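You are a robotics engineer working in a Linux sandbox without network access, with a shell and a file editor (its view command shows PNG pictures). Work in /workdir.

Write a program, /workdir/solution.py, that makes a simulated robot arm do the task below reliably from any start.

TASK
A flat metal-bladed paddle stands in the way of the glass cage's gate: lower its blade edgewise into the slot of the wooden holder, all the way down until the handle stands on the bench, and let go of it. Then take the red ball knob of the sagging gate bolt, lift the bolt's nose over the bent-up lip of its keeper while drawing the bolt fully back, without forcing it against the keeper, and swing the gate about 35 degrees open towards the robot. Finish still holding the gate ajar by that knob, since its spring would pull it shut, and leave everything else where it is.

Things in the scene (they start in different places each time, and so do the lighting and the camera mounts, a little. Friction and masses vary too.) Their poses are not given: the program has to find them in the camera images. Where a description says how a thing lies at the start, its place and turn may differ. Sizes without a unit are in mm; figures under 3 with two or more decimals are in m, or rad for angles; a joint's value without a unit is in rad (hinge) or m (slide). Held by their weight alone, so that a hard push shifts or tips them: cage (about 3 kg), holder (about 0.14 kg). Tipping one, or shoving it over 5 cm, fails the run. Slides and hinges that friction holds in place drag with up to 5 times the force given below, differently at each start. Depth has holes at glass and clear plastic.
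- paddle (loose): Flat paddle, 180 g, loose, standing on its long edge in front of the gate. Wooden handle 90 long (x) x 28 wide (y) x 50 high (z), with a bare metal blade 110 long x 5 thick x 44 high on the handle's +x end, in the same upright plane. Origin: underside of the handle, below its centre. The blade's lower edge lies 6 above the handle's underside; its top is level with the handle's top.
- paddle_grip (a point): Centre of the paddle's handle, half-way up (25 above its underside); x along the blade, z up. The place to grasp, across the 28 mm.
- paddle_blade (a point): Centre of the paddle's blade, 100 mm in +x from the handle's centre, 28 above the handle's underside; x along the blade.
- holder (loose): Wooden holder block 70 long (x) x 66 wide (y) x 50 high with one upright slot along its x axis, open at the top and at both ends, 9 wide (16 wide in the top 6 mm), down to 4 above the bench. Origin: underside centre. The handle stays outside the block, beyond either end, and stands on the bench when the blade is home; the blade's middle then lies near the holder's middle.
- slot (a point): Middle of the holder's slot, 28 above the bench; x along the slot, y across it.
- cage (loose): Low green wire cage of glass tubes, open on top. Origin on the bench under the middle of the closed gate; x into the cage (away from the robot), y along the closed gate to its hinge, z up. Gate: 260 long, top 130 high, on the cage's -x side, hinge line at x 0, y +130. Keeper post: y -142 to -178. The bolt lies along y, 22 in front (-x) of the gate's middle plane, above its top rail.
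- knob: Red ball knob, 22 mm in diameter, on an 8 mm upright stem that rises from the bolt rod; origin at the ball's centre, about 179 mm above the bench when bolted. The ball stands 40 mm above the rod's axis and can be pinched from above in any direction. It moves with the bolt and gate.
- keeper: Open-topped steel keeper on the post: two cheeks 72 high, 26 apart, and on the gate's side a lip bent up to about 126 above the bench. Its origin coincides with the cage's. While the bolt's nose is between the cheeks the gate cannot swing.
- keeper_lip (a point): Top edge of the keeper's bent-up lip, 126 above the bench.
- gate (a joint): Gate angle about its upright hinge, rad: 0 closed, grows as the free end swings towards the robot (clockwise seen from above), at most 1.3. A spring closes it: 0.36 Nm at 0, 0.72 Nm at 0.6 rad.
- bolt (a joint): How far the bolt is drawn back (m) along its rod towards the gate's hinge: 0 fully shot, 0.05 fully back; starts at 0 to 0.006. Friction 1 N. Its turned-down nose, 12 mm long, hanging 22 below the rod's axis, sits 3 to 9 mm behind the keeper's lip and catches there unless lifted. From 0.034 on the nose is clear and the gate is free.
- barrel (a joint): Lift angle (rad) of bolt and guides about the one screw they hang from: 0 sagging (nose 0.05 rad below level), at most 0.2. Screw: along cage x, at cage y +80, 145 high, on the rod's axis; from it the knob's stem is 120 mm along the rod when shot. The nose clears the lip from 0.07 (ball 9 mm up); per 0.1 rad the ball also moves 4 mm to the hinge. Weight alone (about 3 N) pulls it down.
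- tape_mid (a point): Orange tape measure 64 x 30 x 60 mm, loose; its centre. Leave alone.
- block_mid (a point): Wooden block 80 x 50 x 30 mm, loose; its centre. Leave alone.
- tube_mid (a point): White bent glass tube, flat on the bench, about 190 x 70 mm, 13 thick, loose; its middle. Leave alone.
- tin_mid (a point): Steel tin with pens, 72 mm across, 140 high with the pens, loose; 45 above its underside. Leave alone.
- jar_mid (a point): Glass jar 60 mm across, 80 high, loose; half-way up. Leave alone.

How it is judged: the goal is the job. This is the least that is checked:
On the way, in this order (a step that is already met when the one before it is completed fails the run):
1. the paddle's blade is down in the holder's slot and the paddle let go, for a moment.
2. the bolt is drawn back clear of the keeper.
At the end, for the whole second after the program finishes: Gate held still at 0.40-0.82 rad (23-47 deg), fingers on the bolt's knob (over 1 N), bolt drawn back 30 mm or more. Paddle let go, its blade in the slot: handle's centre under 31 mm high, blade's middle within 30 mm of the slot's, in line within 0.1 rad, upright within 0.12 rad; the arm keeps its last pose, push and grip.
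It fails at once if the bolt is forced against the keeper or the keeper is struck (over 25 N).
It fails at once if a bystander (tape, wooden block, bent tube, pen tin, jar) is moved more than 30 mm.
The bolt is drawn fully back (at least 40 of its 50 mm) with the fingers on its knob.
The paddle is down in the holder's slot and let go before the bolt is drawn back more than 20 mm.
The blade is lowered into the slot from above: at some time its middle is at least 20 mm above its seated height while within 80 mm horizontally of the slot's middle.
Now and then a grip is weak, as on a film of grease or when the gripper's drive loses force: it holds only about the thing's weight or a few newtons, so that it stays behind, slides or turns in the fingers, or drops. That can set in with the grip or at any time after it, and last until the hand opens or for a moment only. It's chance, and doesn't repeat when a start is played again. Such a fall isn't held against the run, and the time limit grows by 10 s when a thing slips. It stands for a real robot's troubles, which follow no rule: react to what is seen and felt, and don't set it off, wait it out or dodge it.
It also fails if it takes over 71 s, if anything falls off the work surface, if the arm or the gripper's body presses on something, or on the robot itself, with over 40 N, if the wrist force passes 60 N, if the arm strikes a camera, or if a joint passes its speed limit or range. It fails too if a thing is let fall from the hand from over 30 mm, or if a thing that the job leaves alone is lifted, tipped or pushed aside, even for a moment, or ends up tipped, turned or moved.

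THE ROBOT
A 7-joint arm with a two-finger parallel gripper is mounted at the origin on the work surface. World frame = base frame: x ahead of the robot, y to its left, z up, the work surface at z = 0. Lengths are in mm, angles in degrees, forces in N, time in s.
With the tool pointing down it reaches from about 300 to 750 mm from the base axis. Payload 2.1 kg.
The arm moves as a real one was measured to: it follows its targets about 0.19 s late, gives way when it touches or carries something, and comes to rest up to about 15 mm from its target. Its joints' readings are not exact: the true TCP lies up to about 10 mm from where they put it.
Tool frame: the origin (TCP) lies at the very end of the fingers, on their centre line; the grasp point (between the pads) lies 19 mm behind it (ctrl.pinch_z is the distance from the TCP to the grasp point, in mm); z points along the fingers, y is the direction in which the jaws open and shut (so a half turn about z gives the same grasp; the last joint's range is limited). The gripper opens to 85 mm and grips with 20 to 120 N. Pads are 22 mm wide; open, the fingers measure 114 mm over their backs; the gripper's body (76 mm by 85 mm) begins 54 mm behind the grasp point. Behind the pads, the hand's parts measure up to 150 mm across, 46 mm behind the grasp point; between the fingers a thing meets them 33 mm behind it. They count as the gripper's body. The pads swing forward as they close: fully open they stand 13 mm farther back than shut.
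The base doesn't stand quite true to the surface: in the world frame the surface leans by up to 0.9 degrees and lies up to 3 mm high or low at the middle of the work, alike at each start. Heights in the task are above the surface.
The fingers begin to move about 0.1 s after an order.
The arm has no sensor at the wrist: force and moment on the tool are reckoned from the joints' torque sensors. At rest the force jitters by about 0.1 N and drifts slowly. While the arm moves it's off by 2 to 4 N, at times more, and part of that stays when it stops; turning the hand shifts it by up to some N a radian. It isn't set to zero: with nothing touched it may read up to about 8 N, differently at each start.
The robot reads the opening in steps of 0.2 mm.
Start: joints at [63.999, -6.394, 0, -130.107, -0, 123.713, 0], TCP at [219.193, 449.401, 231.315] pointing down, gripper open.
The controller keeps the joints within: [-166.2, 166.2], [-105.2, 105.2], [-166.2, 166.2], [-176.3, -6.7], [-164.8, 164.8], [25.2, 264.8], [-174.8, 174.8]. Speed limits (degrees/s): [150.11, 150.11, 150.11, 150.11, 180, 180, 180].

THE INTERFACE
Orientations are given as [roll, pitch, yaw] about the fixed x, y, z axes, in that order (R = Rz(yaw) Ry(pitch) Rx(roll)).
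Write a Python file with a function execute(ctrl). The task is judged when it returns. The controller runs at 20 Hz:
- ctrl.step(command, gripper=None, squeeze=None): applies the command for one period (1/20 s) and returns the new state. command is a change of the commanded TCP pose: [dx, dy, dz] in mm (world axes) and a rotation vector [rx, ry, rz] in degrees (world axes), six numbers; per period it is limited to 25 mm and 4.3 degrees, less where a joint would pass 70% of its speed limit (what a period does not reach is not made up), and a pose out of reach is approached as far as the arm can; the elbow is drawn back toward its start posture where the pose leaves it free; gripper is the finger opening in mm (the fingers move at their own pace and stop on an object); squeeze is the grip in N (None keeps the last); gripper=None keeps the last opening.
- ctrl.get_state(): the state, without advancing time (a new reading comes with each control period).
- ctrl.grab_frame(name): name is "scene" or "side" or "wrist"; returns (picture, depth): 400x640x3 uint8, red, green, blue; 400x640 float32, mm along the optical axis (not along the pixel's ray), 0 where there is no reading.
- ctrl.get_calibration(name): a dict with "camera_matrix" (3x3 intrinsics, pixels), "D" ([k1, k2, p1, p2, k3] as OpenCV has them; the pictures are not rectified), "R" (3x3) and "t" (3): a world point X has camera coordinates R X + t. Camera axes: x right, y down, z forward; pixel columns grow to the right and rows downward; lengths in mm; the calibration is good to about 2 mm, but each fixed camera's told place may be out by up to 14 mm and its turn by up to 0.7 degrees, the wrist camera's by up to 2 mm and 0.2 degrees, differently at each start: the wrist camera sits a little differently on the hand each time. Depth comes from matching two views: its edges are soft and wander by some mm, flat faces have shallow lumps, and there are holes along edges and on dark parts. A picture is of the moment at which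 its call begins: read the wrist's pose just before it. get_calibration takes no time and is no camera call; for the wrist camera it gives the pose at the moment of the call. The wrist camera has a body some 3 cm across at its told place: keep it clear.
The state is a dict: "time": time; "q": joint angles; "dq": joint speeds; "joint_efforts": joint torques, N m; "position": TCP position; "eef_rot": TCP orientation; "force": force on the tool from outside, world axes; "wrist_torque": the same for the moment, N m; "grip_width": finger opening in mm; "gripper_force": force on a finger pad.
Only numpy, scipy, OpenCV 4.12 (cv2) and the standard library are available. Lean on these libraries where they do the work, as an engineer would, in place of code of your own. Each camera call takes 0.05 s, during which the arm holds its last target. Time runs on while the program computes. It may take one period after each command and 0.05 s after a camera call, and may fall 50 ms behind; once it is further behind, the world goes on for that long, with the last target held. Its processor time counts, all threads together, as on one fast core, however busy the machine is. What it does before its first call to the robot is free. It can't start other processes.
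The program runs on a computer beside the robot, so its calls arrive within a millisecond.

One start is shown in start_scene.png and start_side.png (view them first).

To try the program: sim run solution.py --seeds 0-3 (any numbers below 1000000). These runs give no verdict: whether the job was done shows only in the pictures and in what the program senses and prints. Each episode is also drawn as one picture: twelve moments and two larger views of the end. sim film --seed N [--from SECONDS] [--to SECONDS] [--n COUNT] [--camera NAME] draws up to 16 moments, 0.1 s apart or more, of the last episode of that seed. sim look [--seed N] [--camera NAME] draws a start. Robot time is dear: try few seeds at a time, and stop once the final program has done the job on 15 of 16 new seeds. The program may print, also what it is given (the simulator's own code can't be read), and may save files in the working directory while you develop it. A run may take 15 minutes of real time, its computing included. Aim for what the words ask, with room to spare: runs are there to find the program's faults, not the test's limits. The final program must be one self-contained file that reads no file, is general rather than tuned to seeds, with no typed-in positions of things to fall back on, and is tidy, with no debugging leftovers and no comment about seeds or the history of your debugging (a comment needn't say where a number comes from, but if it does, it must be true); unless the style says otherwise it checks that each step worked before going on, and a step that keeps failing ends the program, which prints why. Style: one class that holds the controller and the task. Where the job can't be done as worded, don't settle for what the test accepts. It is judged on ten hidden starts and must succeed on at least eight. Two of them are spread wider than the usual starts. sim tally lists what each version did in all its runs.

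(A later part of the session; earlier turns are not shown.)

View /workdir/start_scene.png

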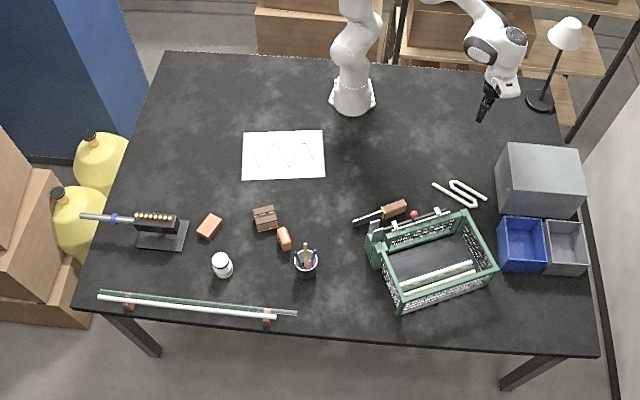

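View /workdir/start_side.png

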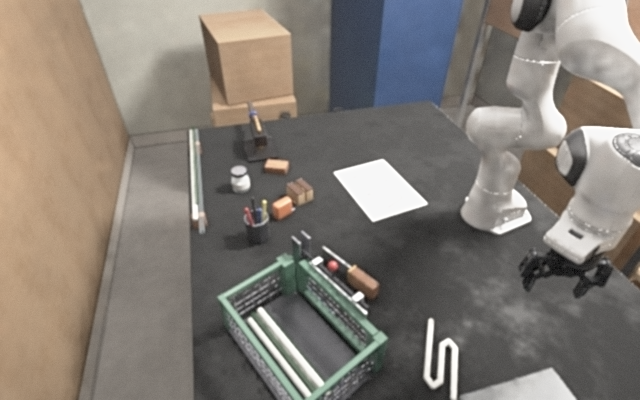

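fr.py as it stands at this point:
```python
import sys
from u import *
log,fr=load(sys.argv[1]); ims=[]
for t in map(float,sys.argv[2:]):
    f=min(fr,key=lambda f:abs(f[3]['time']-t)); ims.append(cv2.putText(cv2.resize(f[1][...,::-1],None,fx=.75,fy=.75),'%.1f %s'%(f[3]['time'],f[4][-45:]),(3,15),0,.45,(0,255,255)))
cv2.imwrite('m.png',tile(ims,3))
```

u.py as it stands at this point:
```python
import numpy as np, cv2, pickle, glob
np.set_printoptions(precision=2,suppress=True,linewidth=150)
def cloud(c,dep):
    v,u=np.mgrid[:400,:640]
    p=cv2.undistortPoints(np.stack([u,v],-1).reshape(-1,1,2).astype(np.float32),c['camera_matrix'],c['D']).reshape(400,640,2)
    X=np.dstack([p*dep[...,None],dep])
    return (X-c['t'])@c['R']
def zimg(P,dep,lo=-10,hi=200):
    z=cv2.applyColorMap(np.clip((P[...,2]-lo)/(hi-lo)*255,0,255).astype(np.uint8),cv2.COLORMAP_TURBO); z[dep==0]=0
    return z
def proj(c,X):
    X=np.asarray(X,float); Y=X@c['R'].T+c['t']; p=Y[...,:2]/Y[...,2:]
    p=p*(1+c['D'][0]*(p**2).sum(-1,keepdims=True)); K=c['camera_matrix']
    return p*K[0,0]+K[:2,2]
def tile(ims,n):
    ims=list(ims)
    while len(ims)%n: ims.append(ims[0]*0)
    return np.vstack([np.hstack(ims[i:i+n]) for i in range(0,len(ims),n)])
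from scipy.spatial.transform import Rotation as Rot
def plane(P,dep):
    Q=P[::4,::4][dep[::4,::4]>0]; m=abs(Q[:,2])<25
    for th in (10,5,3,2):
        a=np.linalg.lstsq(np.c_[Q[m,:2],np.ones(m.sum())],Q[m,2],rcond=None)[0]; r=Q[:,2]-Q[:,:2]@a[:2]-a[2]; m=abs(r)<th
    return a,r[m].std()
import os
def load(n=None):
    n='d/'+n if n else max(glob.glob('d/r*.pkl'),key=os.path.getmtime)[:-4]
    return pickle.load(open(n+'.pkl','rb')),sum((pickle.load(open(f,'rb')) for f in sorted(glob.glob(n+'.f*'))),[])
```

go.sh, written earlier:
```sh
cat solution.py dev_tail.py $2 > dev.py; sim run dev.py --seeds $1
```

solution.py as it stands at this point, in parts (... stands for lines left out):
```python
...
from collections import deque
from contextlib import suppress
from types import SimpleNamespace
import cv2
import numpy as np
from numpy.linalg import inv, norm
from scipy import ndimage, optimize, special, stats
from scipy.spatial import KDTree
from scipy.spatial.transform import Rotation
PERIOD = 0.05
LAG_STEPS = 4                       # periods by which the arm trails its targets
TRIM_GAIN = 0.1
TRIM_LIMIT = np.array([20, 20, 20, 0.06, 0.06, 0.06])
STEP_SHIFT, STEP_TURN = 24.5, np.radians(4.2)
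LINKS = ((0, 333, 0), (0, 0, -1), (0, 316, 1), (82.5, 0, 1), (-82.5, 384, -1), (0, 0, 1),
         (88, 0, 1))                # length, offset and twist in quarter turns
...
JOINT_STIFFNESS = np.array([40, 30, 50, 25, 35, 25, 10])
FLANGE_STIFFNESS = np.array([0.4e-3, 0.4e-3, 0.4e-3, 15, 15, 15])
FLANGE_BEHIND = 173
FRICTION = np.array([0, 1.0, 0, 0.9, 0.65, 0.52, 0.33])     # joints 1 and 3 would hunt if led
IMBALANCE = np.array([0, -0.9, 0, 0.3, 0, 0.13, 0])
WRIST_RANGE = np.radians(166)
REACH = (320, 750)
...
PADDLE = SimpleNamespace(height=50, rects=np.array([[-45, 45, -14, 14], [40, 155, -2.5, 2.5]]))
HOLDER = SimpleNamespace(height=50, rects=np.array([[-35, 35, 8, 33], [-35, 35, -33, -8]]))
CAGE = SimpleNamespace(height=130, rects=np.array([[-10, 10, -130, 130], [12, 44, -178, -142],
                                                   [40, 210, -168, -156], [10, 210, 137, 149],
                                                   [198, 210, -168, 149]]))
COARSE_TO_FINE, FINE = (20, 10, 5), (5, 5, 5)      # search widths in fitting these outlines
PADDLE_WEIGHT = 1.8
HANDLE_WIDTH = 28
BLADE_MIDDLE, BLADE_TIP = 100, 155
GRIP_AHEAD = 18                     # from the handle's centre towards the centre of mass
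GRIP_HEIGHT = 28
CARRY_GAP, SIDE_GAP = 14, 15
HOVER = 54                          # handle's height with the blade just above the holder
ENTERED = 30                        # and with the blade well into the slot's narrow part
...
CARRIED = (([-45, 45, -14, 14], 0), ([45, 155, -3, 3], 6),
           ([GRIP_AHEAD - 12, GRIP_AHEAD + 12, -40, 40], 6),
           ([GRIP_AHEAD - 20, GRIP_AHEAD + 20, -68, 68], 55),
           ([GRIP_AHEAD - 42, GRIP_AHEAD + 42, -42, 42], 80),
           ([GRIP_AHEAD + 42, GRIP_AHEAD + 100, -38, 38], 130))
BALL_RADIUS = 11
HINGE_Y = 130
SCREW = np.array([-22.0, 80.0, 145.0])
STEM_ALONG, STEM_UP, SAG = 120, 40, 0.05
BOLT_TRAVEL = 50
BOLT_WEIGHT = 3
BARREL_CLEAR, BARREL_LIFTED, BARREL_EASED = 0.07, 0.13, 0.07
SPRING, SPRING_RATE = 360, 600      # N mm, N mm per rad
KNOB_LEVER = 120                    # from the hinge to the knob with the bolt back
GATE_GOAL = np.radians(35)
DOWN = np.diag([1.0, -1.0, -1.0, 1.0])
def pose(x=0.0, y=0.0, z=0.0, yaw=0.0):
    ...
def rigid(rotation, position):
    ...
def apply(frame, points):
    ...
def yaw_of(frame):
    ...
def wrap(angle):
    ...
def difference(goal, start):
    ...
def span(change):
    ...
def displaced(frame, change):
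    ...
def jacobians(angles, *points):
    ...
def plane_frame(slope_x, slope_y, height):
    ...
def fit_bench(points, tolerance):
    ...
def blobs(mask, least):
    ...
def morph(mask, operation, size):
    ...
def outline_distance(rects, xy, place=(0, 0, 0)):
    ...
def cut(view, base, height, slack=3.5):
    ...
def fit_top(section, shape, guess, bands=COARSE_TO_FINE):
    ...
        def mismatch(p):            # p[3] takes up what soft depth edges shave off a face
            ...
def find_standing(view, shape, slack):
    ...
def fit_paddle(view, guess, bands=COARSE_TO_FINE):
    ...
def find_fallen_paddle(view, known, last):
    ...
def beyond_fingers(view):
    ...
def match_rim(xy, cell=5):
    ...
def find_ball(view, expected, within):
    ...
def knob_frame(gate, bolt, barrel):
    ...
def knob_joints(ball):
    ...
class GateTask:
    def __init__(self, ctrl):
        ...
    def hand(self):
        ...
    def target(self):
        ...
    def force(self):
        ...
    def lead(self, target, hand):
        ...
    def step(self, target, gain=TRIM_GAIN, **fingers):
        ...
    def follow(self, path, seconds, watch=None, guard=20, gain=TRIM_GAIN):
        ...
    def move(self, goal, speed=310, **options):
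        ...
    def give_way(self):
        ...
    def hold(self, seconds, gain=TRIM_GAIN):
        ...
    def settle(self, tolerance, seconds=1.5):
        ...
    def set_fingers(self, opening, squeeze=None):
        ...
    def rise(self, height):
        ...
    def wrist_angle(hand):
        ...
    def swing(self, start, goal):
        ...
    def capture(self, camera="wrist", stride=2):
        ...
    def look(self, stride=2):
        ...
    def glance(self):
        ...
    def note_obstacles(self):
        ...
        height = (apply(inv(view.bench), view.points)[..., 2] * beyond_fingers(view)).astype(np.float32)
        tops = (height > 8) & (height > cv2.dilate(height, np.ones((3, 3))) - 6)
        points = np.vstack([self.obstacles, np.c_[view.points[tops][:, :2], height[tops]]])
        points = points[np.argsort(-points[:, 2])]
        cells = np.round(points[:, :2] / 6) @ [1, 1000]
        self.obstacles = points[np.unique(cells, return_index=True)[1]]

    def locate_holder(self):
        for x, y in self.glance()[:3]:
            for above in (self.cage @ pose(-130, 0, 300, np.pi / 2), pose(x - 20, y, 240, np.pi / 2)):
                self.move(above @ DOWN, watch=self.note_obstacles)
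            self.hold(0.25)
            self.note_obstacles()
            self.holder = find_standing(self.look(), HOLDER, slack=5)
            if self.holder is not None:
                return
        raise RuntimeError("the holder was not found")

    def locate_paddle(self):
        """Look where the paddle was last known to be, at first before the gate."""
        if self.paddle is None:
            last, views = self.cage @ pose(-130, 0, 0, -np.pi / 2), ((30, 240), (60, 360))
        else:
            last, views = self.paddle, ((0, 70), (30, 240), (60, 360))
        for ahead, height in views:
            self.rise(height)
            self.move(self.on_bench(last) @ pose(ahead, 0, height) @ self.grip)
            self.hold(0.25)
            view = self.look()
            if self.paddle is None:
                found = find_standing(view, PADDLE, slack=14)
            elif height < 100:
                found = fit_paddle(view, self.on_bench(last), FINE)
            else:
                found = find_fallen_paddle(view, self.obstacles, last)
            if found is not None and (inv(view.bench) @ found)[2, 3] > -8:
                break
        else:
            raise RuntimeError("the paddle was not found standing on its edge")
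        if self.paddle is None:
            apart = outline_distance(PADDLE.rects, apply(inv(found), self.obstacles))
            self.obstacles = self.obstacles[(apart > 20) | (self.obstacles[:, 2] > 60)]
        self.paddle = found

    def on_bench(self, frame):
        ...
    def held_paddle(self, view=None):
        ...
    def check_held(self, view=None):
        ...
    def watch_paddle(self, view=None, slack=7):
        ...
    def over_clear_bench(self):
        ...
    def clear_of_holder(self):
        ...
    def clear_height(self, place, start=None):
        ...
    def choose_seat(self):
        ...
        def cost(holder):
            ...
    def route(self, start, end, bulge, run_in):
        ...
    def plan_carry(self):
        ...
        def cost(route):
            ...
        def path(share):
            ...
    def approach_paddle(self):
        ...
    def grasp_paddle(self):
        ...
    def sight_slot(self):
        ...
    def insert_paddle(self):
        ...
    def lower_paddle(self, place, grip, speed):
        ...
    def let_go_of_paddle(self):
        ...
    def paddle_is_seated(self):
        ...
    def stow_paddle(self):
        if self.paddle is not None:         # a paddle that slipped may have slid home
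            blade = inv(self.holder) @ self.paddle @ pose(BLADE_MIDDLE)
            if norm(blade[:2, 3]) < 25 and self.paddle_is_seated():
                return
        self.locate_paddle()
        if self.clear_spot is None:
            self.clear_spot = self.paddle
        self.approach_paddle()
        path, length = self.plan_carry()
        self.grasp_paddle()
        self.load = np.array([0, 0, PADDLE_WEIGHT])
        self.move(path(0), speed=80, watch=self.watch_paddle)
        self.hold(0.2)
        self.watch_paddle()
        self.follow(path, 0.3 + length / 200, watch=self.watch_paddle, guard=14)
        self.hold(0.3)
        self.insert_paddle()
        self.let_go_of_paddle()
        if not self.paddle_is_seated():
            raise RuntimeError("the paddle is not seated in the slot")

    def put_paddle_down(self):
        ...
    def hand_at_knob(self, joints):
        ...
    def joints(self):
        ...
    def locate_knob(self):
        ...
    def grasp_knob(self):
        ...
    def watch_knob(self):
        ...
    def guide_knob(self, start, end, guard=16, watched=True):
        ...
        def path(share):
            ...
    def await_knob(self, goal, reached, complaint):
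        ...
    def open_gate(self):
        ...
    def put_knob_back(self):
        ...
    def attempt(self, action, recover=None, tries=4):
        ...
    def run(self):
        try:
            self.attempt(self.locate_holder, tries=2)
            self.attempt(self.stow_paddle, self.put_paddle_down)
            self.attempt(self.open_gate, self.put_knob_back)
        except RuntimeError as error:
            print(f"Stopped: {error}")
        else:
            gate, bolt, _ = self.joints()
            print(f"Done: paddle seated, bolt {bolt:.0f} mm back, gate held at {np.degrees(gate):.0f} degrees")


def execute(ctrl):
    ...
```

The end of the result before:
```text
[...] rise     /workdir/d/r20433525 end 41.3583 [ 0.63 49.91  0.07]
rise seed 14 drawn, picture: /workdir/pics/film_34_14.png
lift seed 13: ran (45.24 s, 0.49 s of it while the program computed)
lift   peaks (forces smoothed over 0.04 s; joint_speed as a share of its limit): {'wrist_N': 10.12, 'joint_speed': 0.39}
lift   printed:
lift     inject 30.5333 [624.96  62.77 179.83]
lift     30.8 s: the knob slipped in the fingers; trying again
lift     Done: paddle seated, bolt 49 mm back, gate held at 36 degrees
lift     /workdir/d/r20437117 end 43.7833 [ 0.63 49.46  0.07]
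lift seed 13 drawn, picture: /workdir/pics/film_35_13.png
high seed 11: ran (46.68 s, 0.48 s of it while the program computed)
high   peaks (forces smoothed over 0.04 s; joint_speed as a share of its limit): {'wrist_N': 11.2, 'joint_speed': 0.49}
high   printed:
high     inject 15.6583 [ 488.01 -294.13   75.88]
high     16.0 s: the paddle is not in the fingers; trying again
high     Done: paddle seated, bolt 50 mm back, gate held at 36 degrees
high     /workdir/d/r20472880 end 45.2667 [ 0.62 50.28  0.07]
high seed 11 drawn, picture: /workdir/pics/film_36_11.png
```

```bash
cd /workdir; python3 st.py 3; python3 fr.py r20472880 16.3 18 19.5 22 23 24.5 27 31 33; cp m.png a.png; rm d/r*; sh go.sh 20-31 | grep -v -e drawn -e printed; python3 st.py 12
```

View /workdir/a.png

View /workdir/m.png

```text
r20433525 entry [ -0.0  -0.1] all 1.3 Fz 2.2 carry z [ 26.5  28.6  76.3] q7 -114 0 grip in cage [-115.6 -23.7] 8 bolt 5.0..50.0 barrel 0.14-0.14 gate -0.002
r20437117 entry [  0.0  -0.1] all 1.6 Fz 2.8 carry z [ 27.9 109.6 206.1] q7 -120 0 grip in cage [-142.8   9.4] -17 bolt 4.0..50.0 barrel 0.13-0.15 gate -0.002
r20472880 entry [ -0.2  -0.3] all 0.6 Fz 2.7 carry z [ 25.5  27.6  76.7] q7 -138 0 grip in cage [-139.1   8.1] -12 bolt -1.3..50.3 barrel 0.14-0.16 gate -0.002
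seed 20: ran (36.12 s, 0.52 s of it while the program computed)
  peaks (forces smoothed over 0.04 s; joint_speed as a share of its limit): {'wrist_N': 10.38, 'joint_speed': 0.37}
    Done: paddle seated, bolt 49 mm back, gate held at 36 degrees
    /workdir/d/r20591655 end 34.6333 [ 0.63 48.84  0.07]
seed 21: ran (42.24 s, 0.59 s of it while the program computed)
  peaks (forces smoothed over 0.04 s; joint_speed as a share of its limit): {'wrist_N': 9.46, 'joint_speed': 0.45}
    Done: paddle seated, bolt 48 mm back, gate held at 36 degrees
    /workdir/d/r20607219 end 40.7 [ 0.62 48.13  0.07]
seed 22: ran (36.66 s, 0.46 s of it while the program computed)
  peaks (forces smoothed over 0.04 s; joint_speed as a share of its limit): {'wrist_N': 9.88, 'joint_speed': 0.47}
    Done: paddle seated, bolt 48 mm back, gate held at 36 degrees
    /workdir/d/r20594353 end 35.2417 [ 0.62 48.18  0.07]
seed 23: ran (66.49 s, 0.89 s of it while the program computed)
  peaks (forces smoothed over 0.04 s; joint_speed as a share of its limit): {'wrist_N': 13.27, 'joint_speed': 0.45}
    30.5 s: the blade did not go down the slot; trying again
    43.5 s: the slot is not below the blade; trying again
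    54.5 s: the slot is not below the blade; trying again
    Stopped: the slot is not below the blade
    /workdir/d/r20649033 end 64.9833 
seed 24: ran (35.63 s, 0.43 s of it while the program computed)
  peaks (forces smoothed over 0.04 s; joint_speed as a share of its limit): {'wrist_N': 8.65, 'joint_speed': 0.34}
    Done: paddle seated, bolt 48 mm back, gate held at 36 degrees
    /workdir/d/r20663987 end 34.1417 [ 0.62 48.29  0.06]
seed 25: ran (36.1 s, 0.35 s of it while the program computed)
  peaks (forces smoothed over 0.04 s; joint_speed as a share of its limit): {'wrist_N': 9.25, 'joint_speed': 0.36}
    Done: paddle seated, bolt 48 mm back, gate held at 36 degrees
    /workdir/d/r20667947 end 34.7 [ 0.62 48.18  0.07]
seed 26: ran (38.11 s, 0.41 s of it while the program computed)
  peaks (forces smoothed over 0.04 s; joint_speed as a share of its limit): {'wrist_N': 9.17, 'joint_speed': 0.39}
    Done: paddle seated, bolt 49 mm back, gate held at 36 degrees
    /workdir/d/r20726734 end 36.6917 [ 0.62 49.2   0.07]
seed 27: ran (35.5 s, 0.45 s of it while the program computed)
  peaks (forces smoothed over 0.04 s; joint_speed as a share of its limit): {'wrist_N': 9.78, 'joint_speed': 0.31}
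    Done: paddle seated, bolt 48 mm back, gate held at 36 degrees
    /workdir/d/r20722505 end 34.0 [ 0.62 48.35  0.07]
seed 28: ran (39.43 s, 0.53 s of it while the program computed)
  peaks (forces smoothed over 0.04 s; joint_speed as a share of its limit): {'wrist_N': 10.3, 'joint_speed': 0.39}
    Done: paddle seated, bolt 48 mm back, gate held at 36 degrees
    /workdir/d/r20743645 end 37.9167 [ 0.63 47.97  0.08]
seed 29: ran (37.63 s, 0.38 s of it while the program computed)
  peaks (forces smoothed over 0.04 s; joint_speed as a share of its limit): {'wrist_N': 9.61, 'joint_speed': 0.33}
    Done: paddle seated, bolt 49 mm back, gate held at 36 degrees
    /workdir/d/r20776308 end 36.2167 [ 0.62 49.37  0.07]
seed 30: ran (35.65 s, 0.35 s of it while the program computed)
  peaks (forces smoothed over 0.04 s; joint_speed as a share of its limit): {'wrist_N': 9.65, 'joint_speed': 0.5}
    Done: paddle seated, bolt 48 mm back, gate held at 36 degrees
    /workdir/d/r20817506 end 34.25 [ 0.62 48.23  0.07]
seed 31: ran (33.32 s, 0.47 s of it while the program computed)
  peaks (forces smoothed over 0.04 s; joint_speed as a share of its limit): {'wrist_N': 9.38, 'joint_speed': 0.38}
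    Done: paddle seated, bolt 50 mm back, gate held at 36 degrees
    /workdir/d/r20791834 end 31.9 [ 0.63 49.92  0.07]
12 run
r20591655 entry [ -0.1  -0.0] all 1.0 Fz 1.2 carry z [ 26.5  30.7  76.1] q7 -126 -0 grip in cage [-120.7 -62.9] 17 bolt -1.3..48.9 barrel 0.14-0.14 gate -0.002
r20594353 entry [ -0.1  -0.1] all 0.4 Fz 1.3 carry z [ 28.5  30.0  74.8] q7 -123 -0 grip in cage [-120.1  10.3] 13 bolt -1.6..48.3 barrel 0.13-0.14 gate 0.000
r20607219 entry [ -0.1  -0.1] all 1.2 Fz 2.5 carry z [ 23.8  57.3 136.3] q7 -112 55 grip in cage [-124.5  10.0] -13 bolt 2.0..48.7 barrel 0.13-0.14 gate -0.002
r20649033 entry [ -0.1  -0.2] all 1.7 Fz 15.7 carry z [ 25.4  73.2  90.6] q7 -121 70 grip in cage [-107.1 -11.1] -10
r20663987 entry [ -0.1  -0.1] all 1.1 Fz 1.3 carry z [ 25.8  64.0 151.6] q7 -116 0 grip in cage [-125.9 -22.2] -14 bolt -0.1..48.6 barrel 0.13-0.14 gate -0.001
r20667947 entry [ -0.2  -0.2] all 0.8 Fz 2.5 carry z [ 22.2  29.1  75.3] q7 -138 -0 grip in cage [-137.8 -52.8] 10 bolt 1.3..48.2 barrel 0.14-0.15 gate -0.002
r20722505 entry [ -0.1  -0.0] all 0.8 Fz 4.4 carry z [ 21.0  28.7  77.7] q7 -110 0 grip in cage [-112.9  -6.2] -9 bolt 3.0..48.3 barrel 0.15-0.15 gate 0.000
r20726734 entry [ -0.1  -0.1] all 1.3 Fz 1.5 carry z [ 24.7  31.8  77.1] q7 -132 0 grip in cage [-116.3 -23.6] -11 bolt -0.6..49.3 barrel 0.13-0.15 gate -0.002
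r20743645 entry [  0.1   0.1] all 1.0 Fz 1.4 carry z [ 20.6  26.9  74.5] q7 -134 4 grip in cage [-135.3 -41.7] 16 bolt -0.9..49.0 barrel 0.14-0.14 gate -0.001
r20776308 entry [ -0.1  -0.0] all 1.0 Fz 2.5 carry z [ 24.5  28.9  76.1] q7 -129 0 grip in cage [-139.7 -66.0] -4 bolt 2.3..49.4 barrel 0.14-0.15 gate -0.003
r20791834 entry [ -0.1  -0.0] all 0.5 Fz 1.3 carry z [ 25.9  42.6  73.4] q7 -132 0 grip in cage [-120.4 -64.8] -11 bolt 0.5..50.0 barrel 0.14-0.15 gate 0.000
r20817506 entry [  0.0   0.1] all 1.0 Fz 2.4 carry z [ 24.6  27.1  73.4] q7 -118 0 grip in cage [-115.9   3.3] -13 bolt 1.8..50.1 barrel 0.14-0.14 gate -0.002
```

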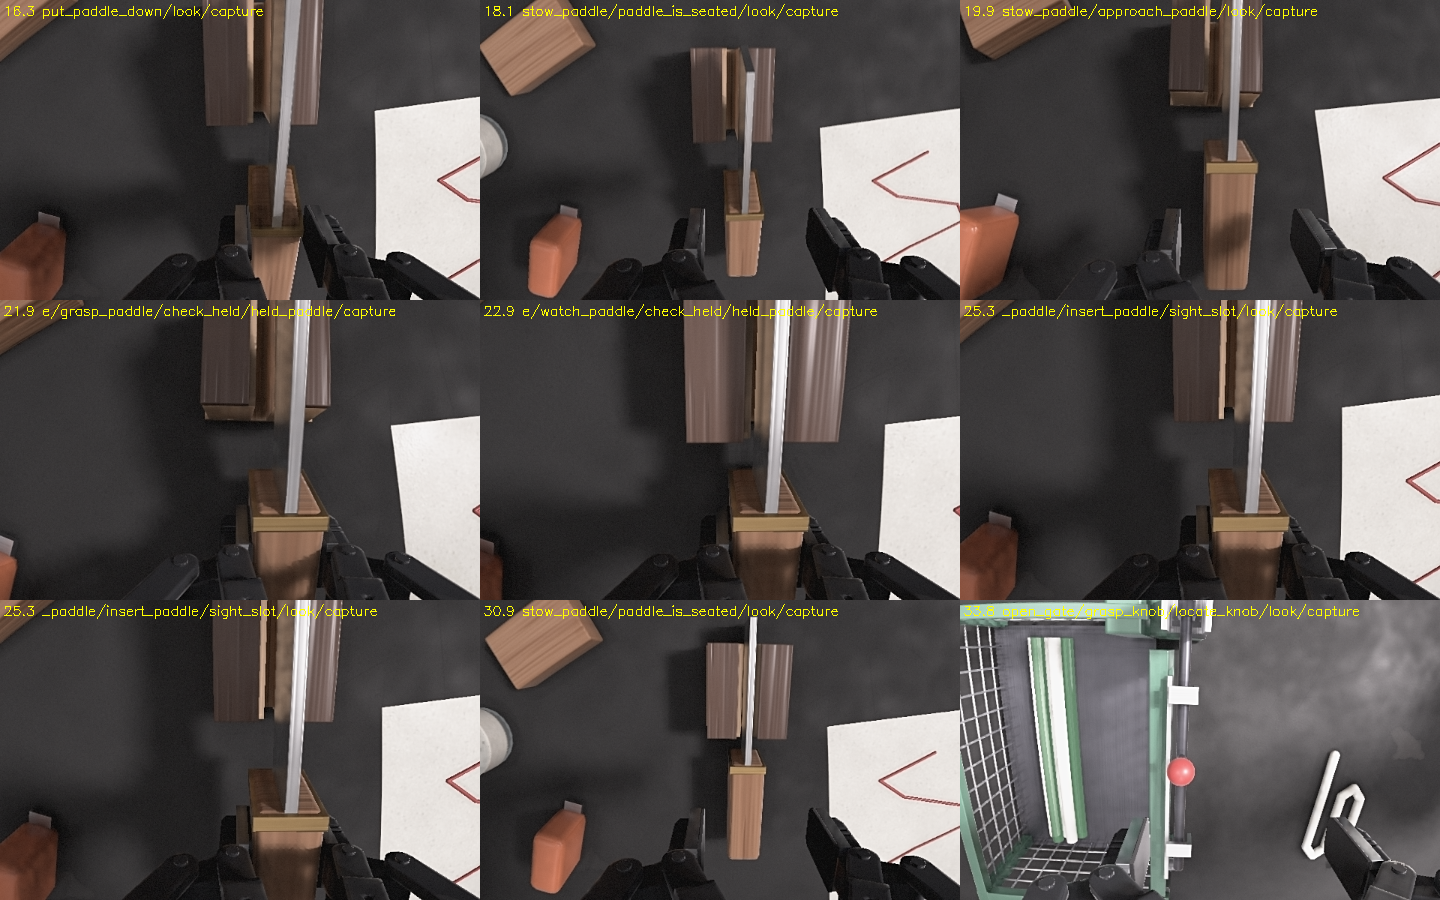

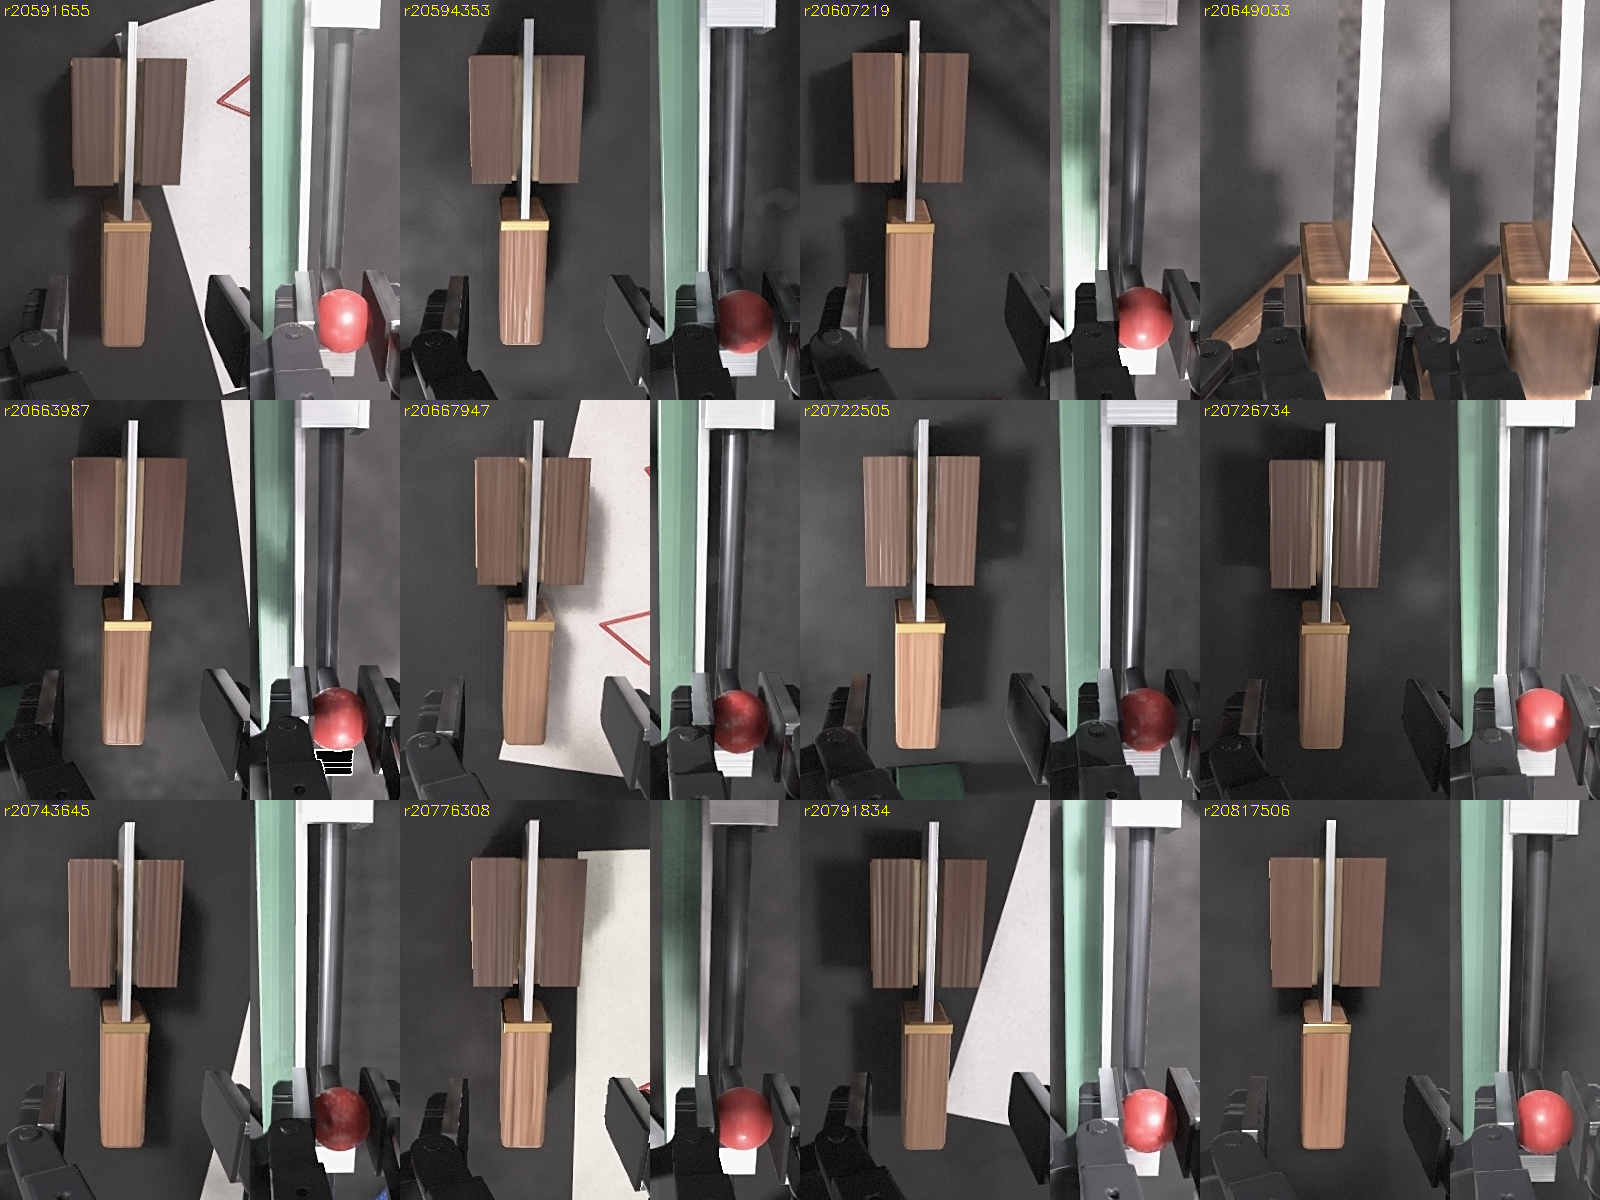

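```bash
cd /workdir; cat > pl.py <<'E'
import sys,time
from u import *
import solution as S
from numpy.linalg import inv
class F:
    pinch_z=18.7
    def __init__(s,fr): s.fr=fr; s.i=0
    def get_state(s): return s.fr[s.i][3]
    def get_calibration(s,n): return s.fr[s.i][0]
    def grab_frame(s,n): return s.fr[s.i][1:3]
    def step(s,*a,**k): return s.get_state()
ims=[]
for n in sys.argv[1:] or [f[2:-4] for f in sorted(glob.glob('d/r*.pkl'))]:
    log,fr=load(n); c=F(fr); t=S.GateTask(c)
    for c.i,f in enumerate(fr):
        if 'glance' in f[4]: t.glance()
        elif 'note_obs' in f[4]: t.note_obstacles()
        elif 'locate_holder' in f[4]: t.holder=S.find_standing(t.look(),S.HOLDER,5)
        elif 'locate_paddle' in f[4]: t.locate_paddle(); break
    t0=time.process_time(); path,L=t.plan_carry(); print(n,round(L),time.process_time()-t0,len(t.obstacles))
    I=np.full((400,600,3),255,np.uint8); px=lambda p:(int((p[1]+700)*.55),int((p[0]-200)*.55))
    col=zimg(t.obstacles[None],np.ones((1,len(t.obstacles))))[0]
    for p,k in zip(t.obstacles[::-1],col[::-1]): cv2.circle(I,px(p),1,k.tolist(),-1)
    for u in np.linspace(0,1,16):
        P=path(u)@inv(t.grip); k=zimg(P[None,None,:3,3],np.ones((1,1)))[0,0].tolist()
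        for (x0,x1,y0,y1),_ in S.CARRIED[:6 if u in(0,1) else 2]:
            cv2.polylines(I,[np.array([px(S.apply(P,np.array([x,y,0]))) for x,y in((x0,y0),(x1,y0),(x1,y1),(x0,y1))])],True,k)
    ims.append(cv2.putText(I,n,(3,15),0,.5,(0,0,0)))
cv2.imwrite('m.png',tile(ims,3))
E
OPENBLAS_NUM_THREADS=1 python3 pl.py
```

View /workdir/m.png

```bash
cd /workdir; cp pics/film_*_23.png a.png; grep -v -e held_p -e fit_top d/r20649033.txt | head -20
```

View /workdir/a.png

```text
r20591655 429 0.11855970199999999 2309
r20594353 555 0.1634715149999999 2114
r20607219 824 0.2764472809999998 2590
r20649033 967 0.3180416749999999 2644
r20663987 507 0.09522028300000063 2115
r20667947 467 0.1089368240000006 2128
r20722505 492 0.12255942399999942 2525
r20726734 597 0.17137742099999986 2443
r20743645 680 0.19845045199999944 2711
r20776308 568 0.15674816000000025 2653
r20791834 252 0.10656688200000008 1917
r20817506 429 0.13109297099999928 2285
```

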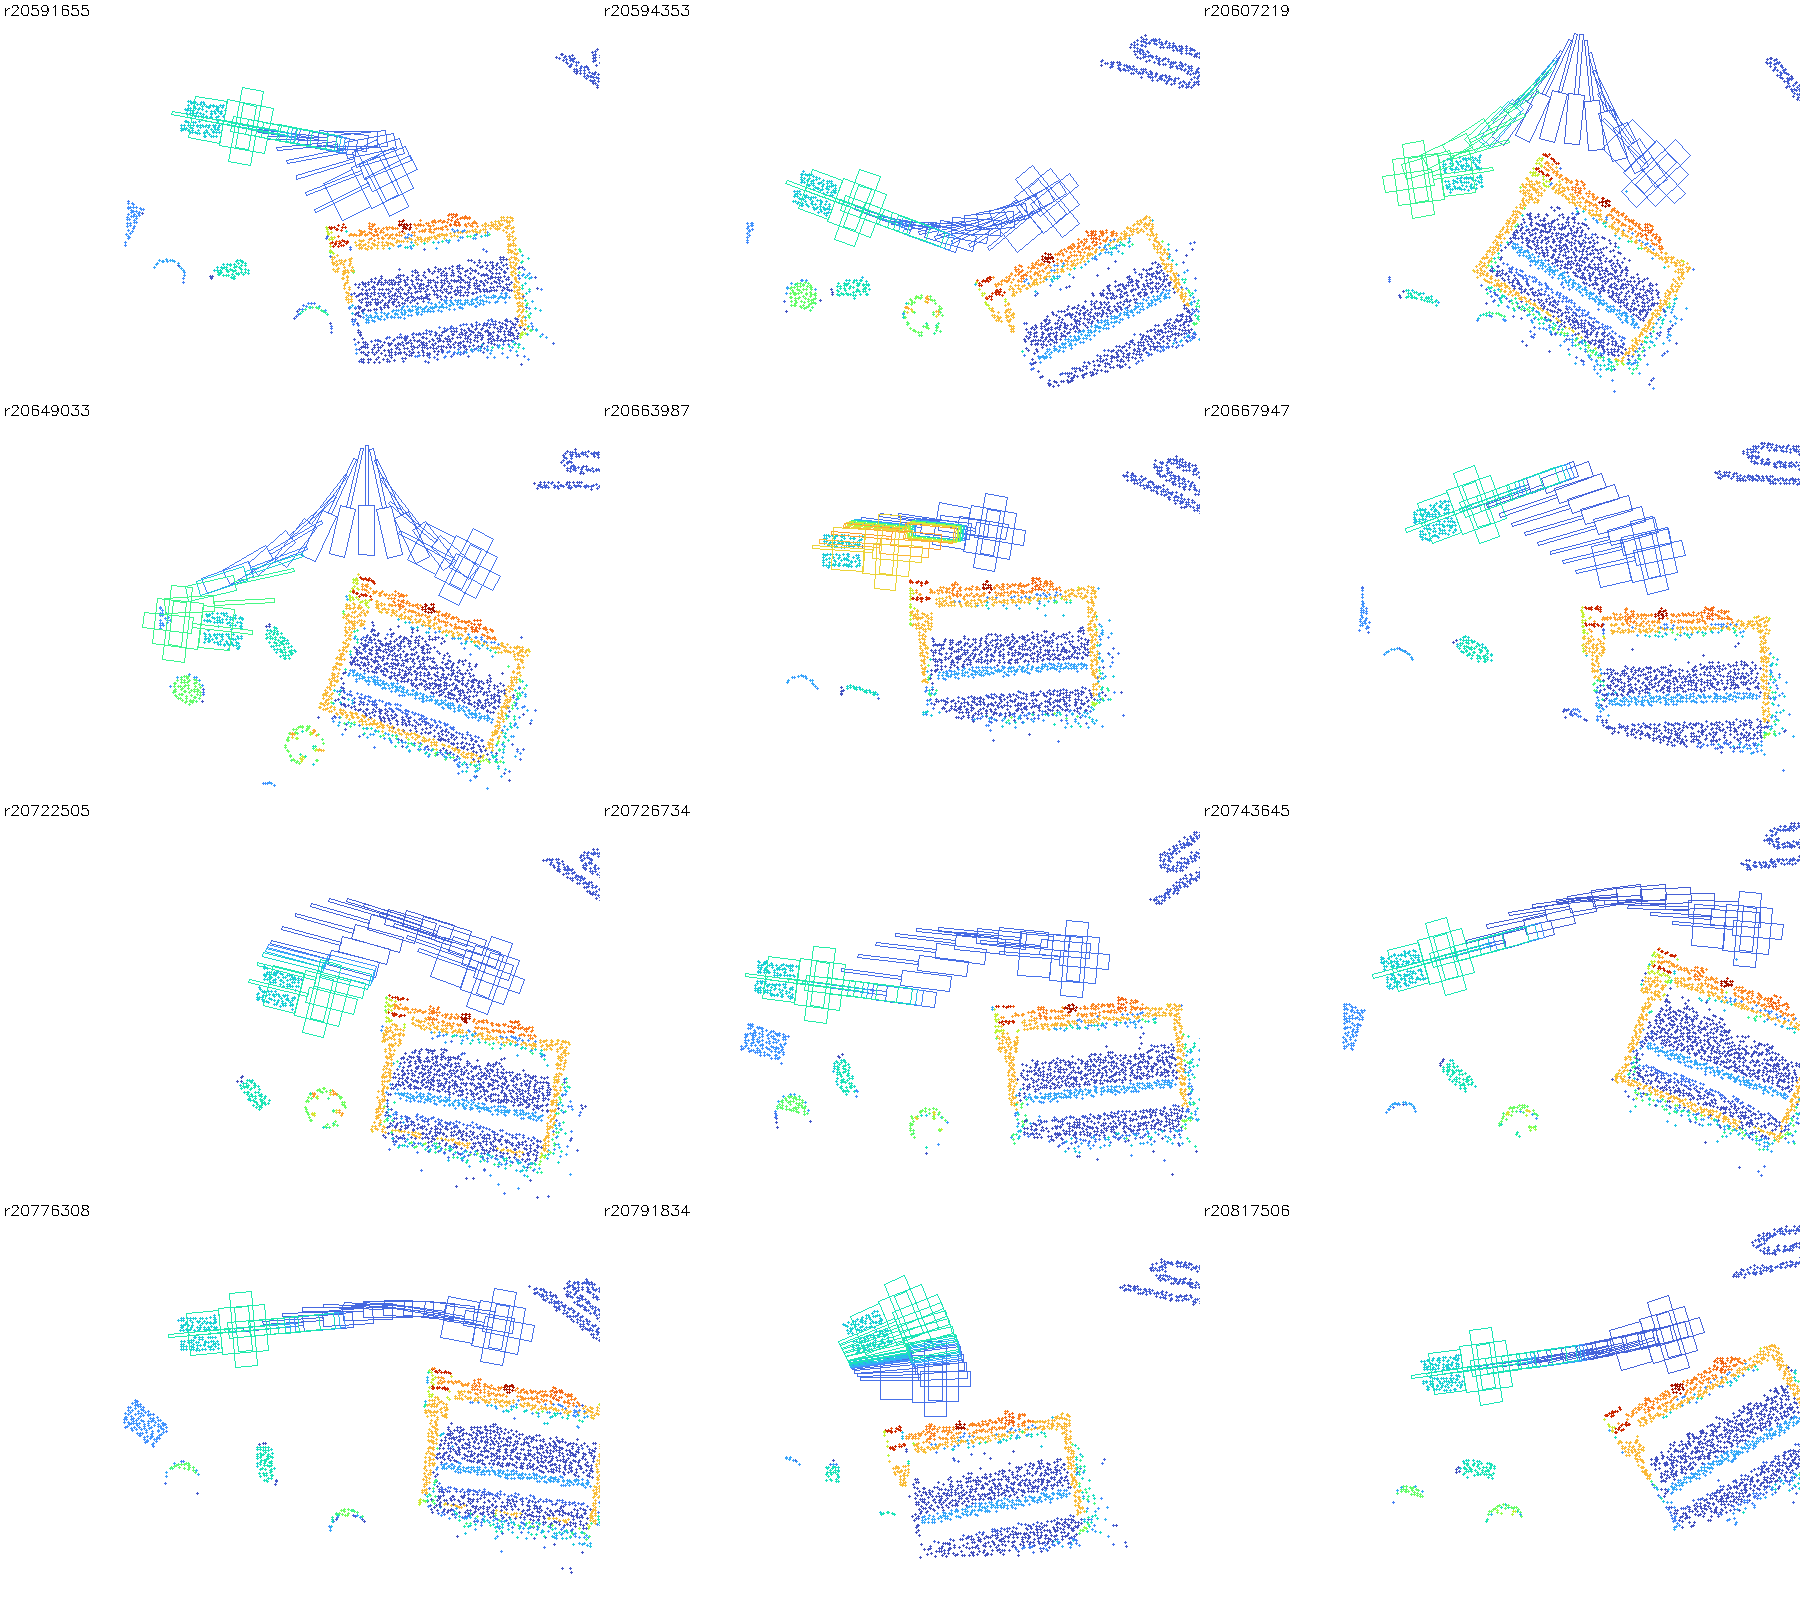

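```text
0.17 glance ((605.55, -274.85), (635.07, -170.97), (573.44, -409.90))
4.37 find_standing [ 617.44 -296.76    8.67   -1.1     1.08   83.29]
4.37 locate_holder 
6.32 find_standing [ 512.72  162.9     6.2     1.68    0.48 -117.81]
6.32 locate_paddle 
8.28 plan_carry (, 968.26)
10.12 set_fingers 27.39
10.18 grasp_paddle 
17.32 sight_slot ([ 607.37 -394.73    9.     -1.27    1.28   83.51], [ 18.54   0.51   8.96 180.     0.18 179.57])
18.77 sight_slot ([ 608.14 -394.72    8.87   -1.29    1.3    83.88], [ 18.24   0.33   8.94 180.     0.21 179.77])
21.77 lower_paddle 
23.07 sight_slot ([ 608.45 -394.6     8.74   -1.32    1.29   83.71], [ 18.39   0.34   9.   180.     0.22 179.65])
26.07 lower_paddle 
27.48 sight_slot ([ 608.7  -394.83    8.66   -1.34    1.27   83.51], [  18.45    0.65    8.94 -180.      0.21  179.55])
30.43 lower_paddle 
33.33 lower_paddle 
33.92 set_fingers 51.94
34.58 put_paddle_down 
36.88 find_fallen_paddle [ 534.89 -301.7    26.27    0.22  -20.9    87.58]
36.88 locate_paddle
```

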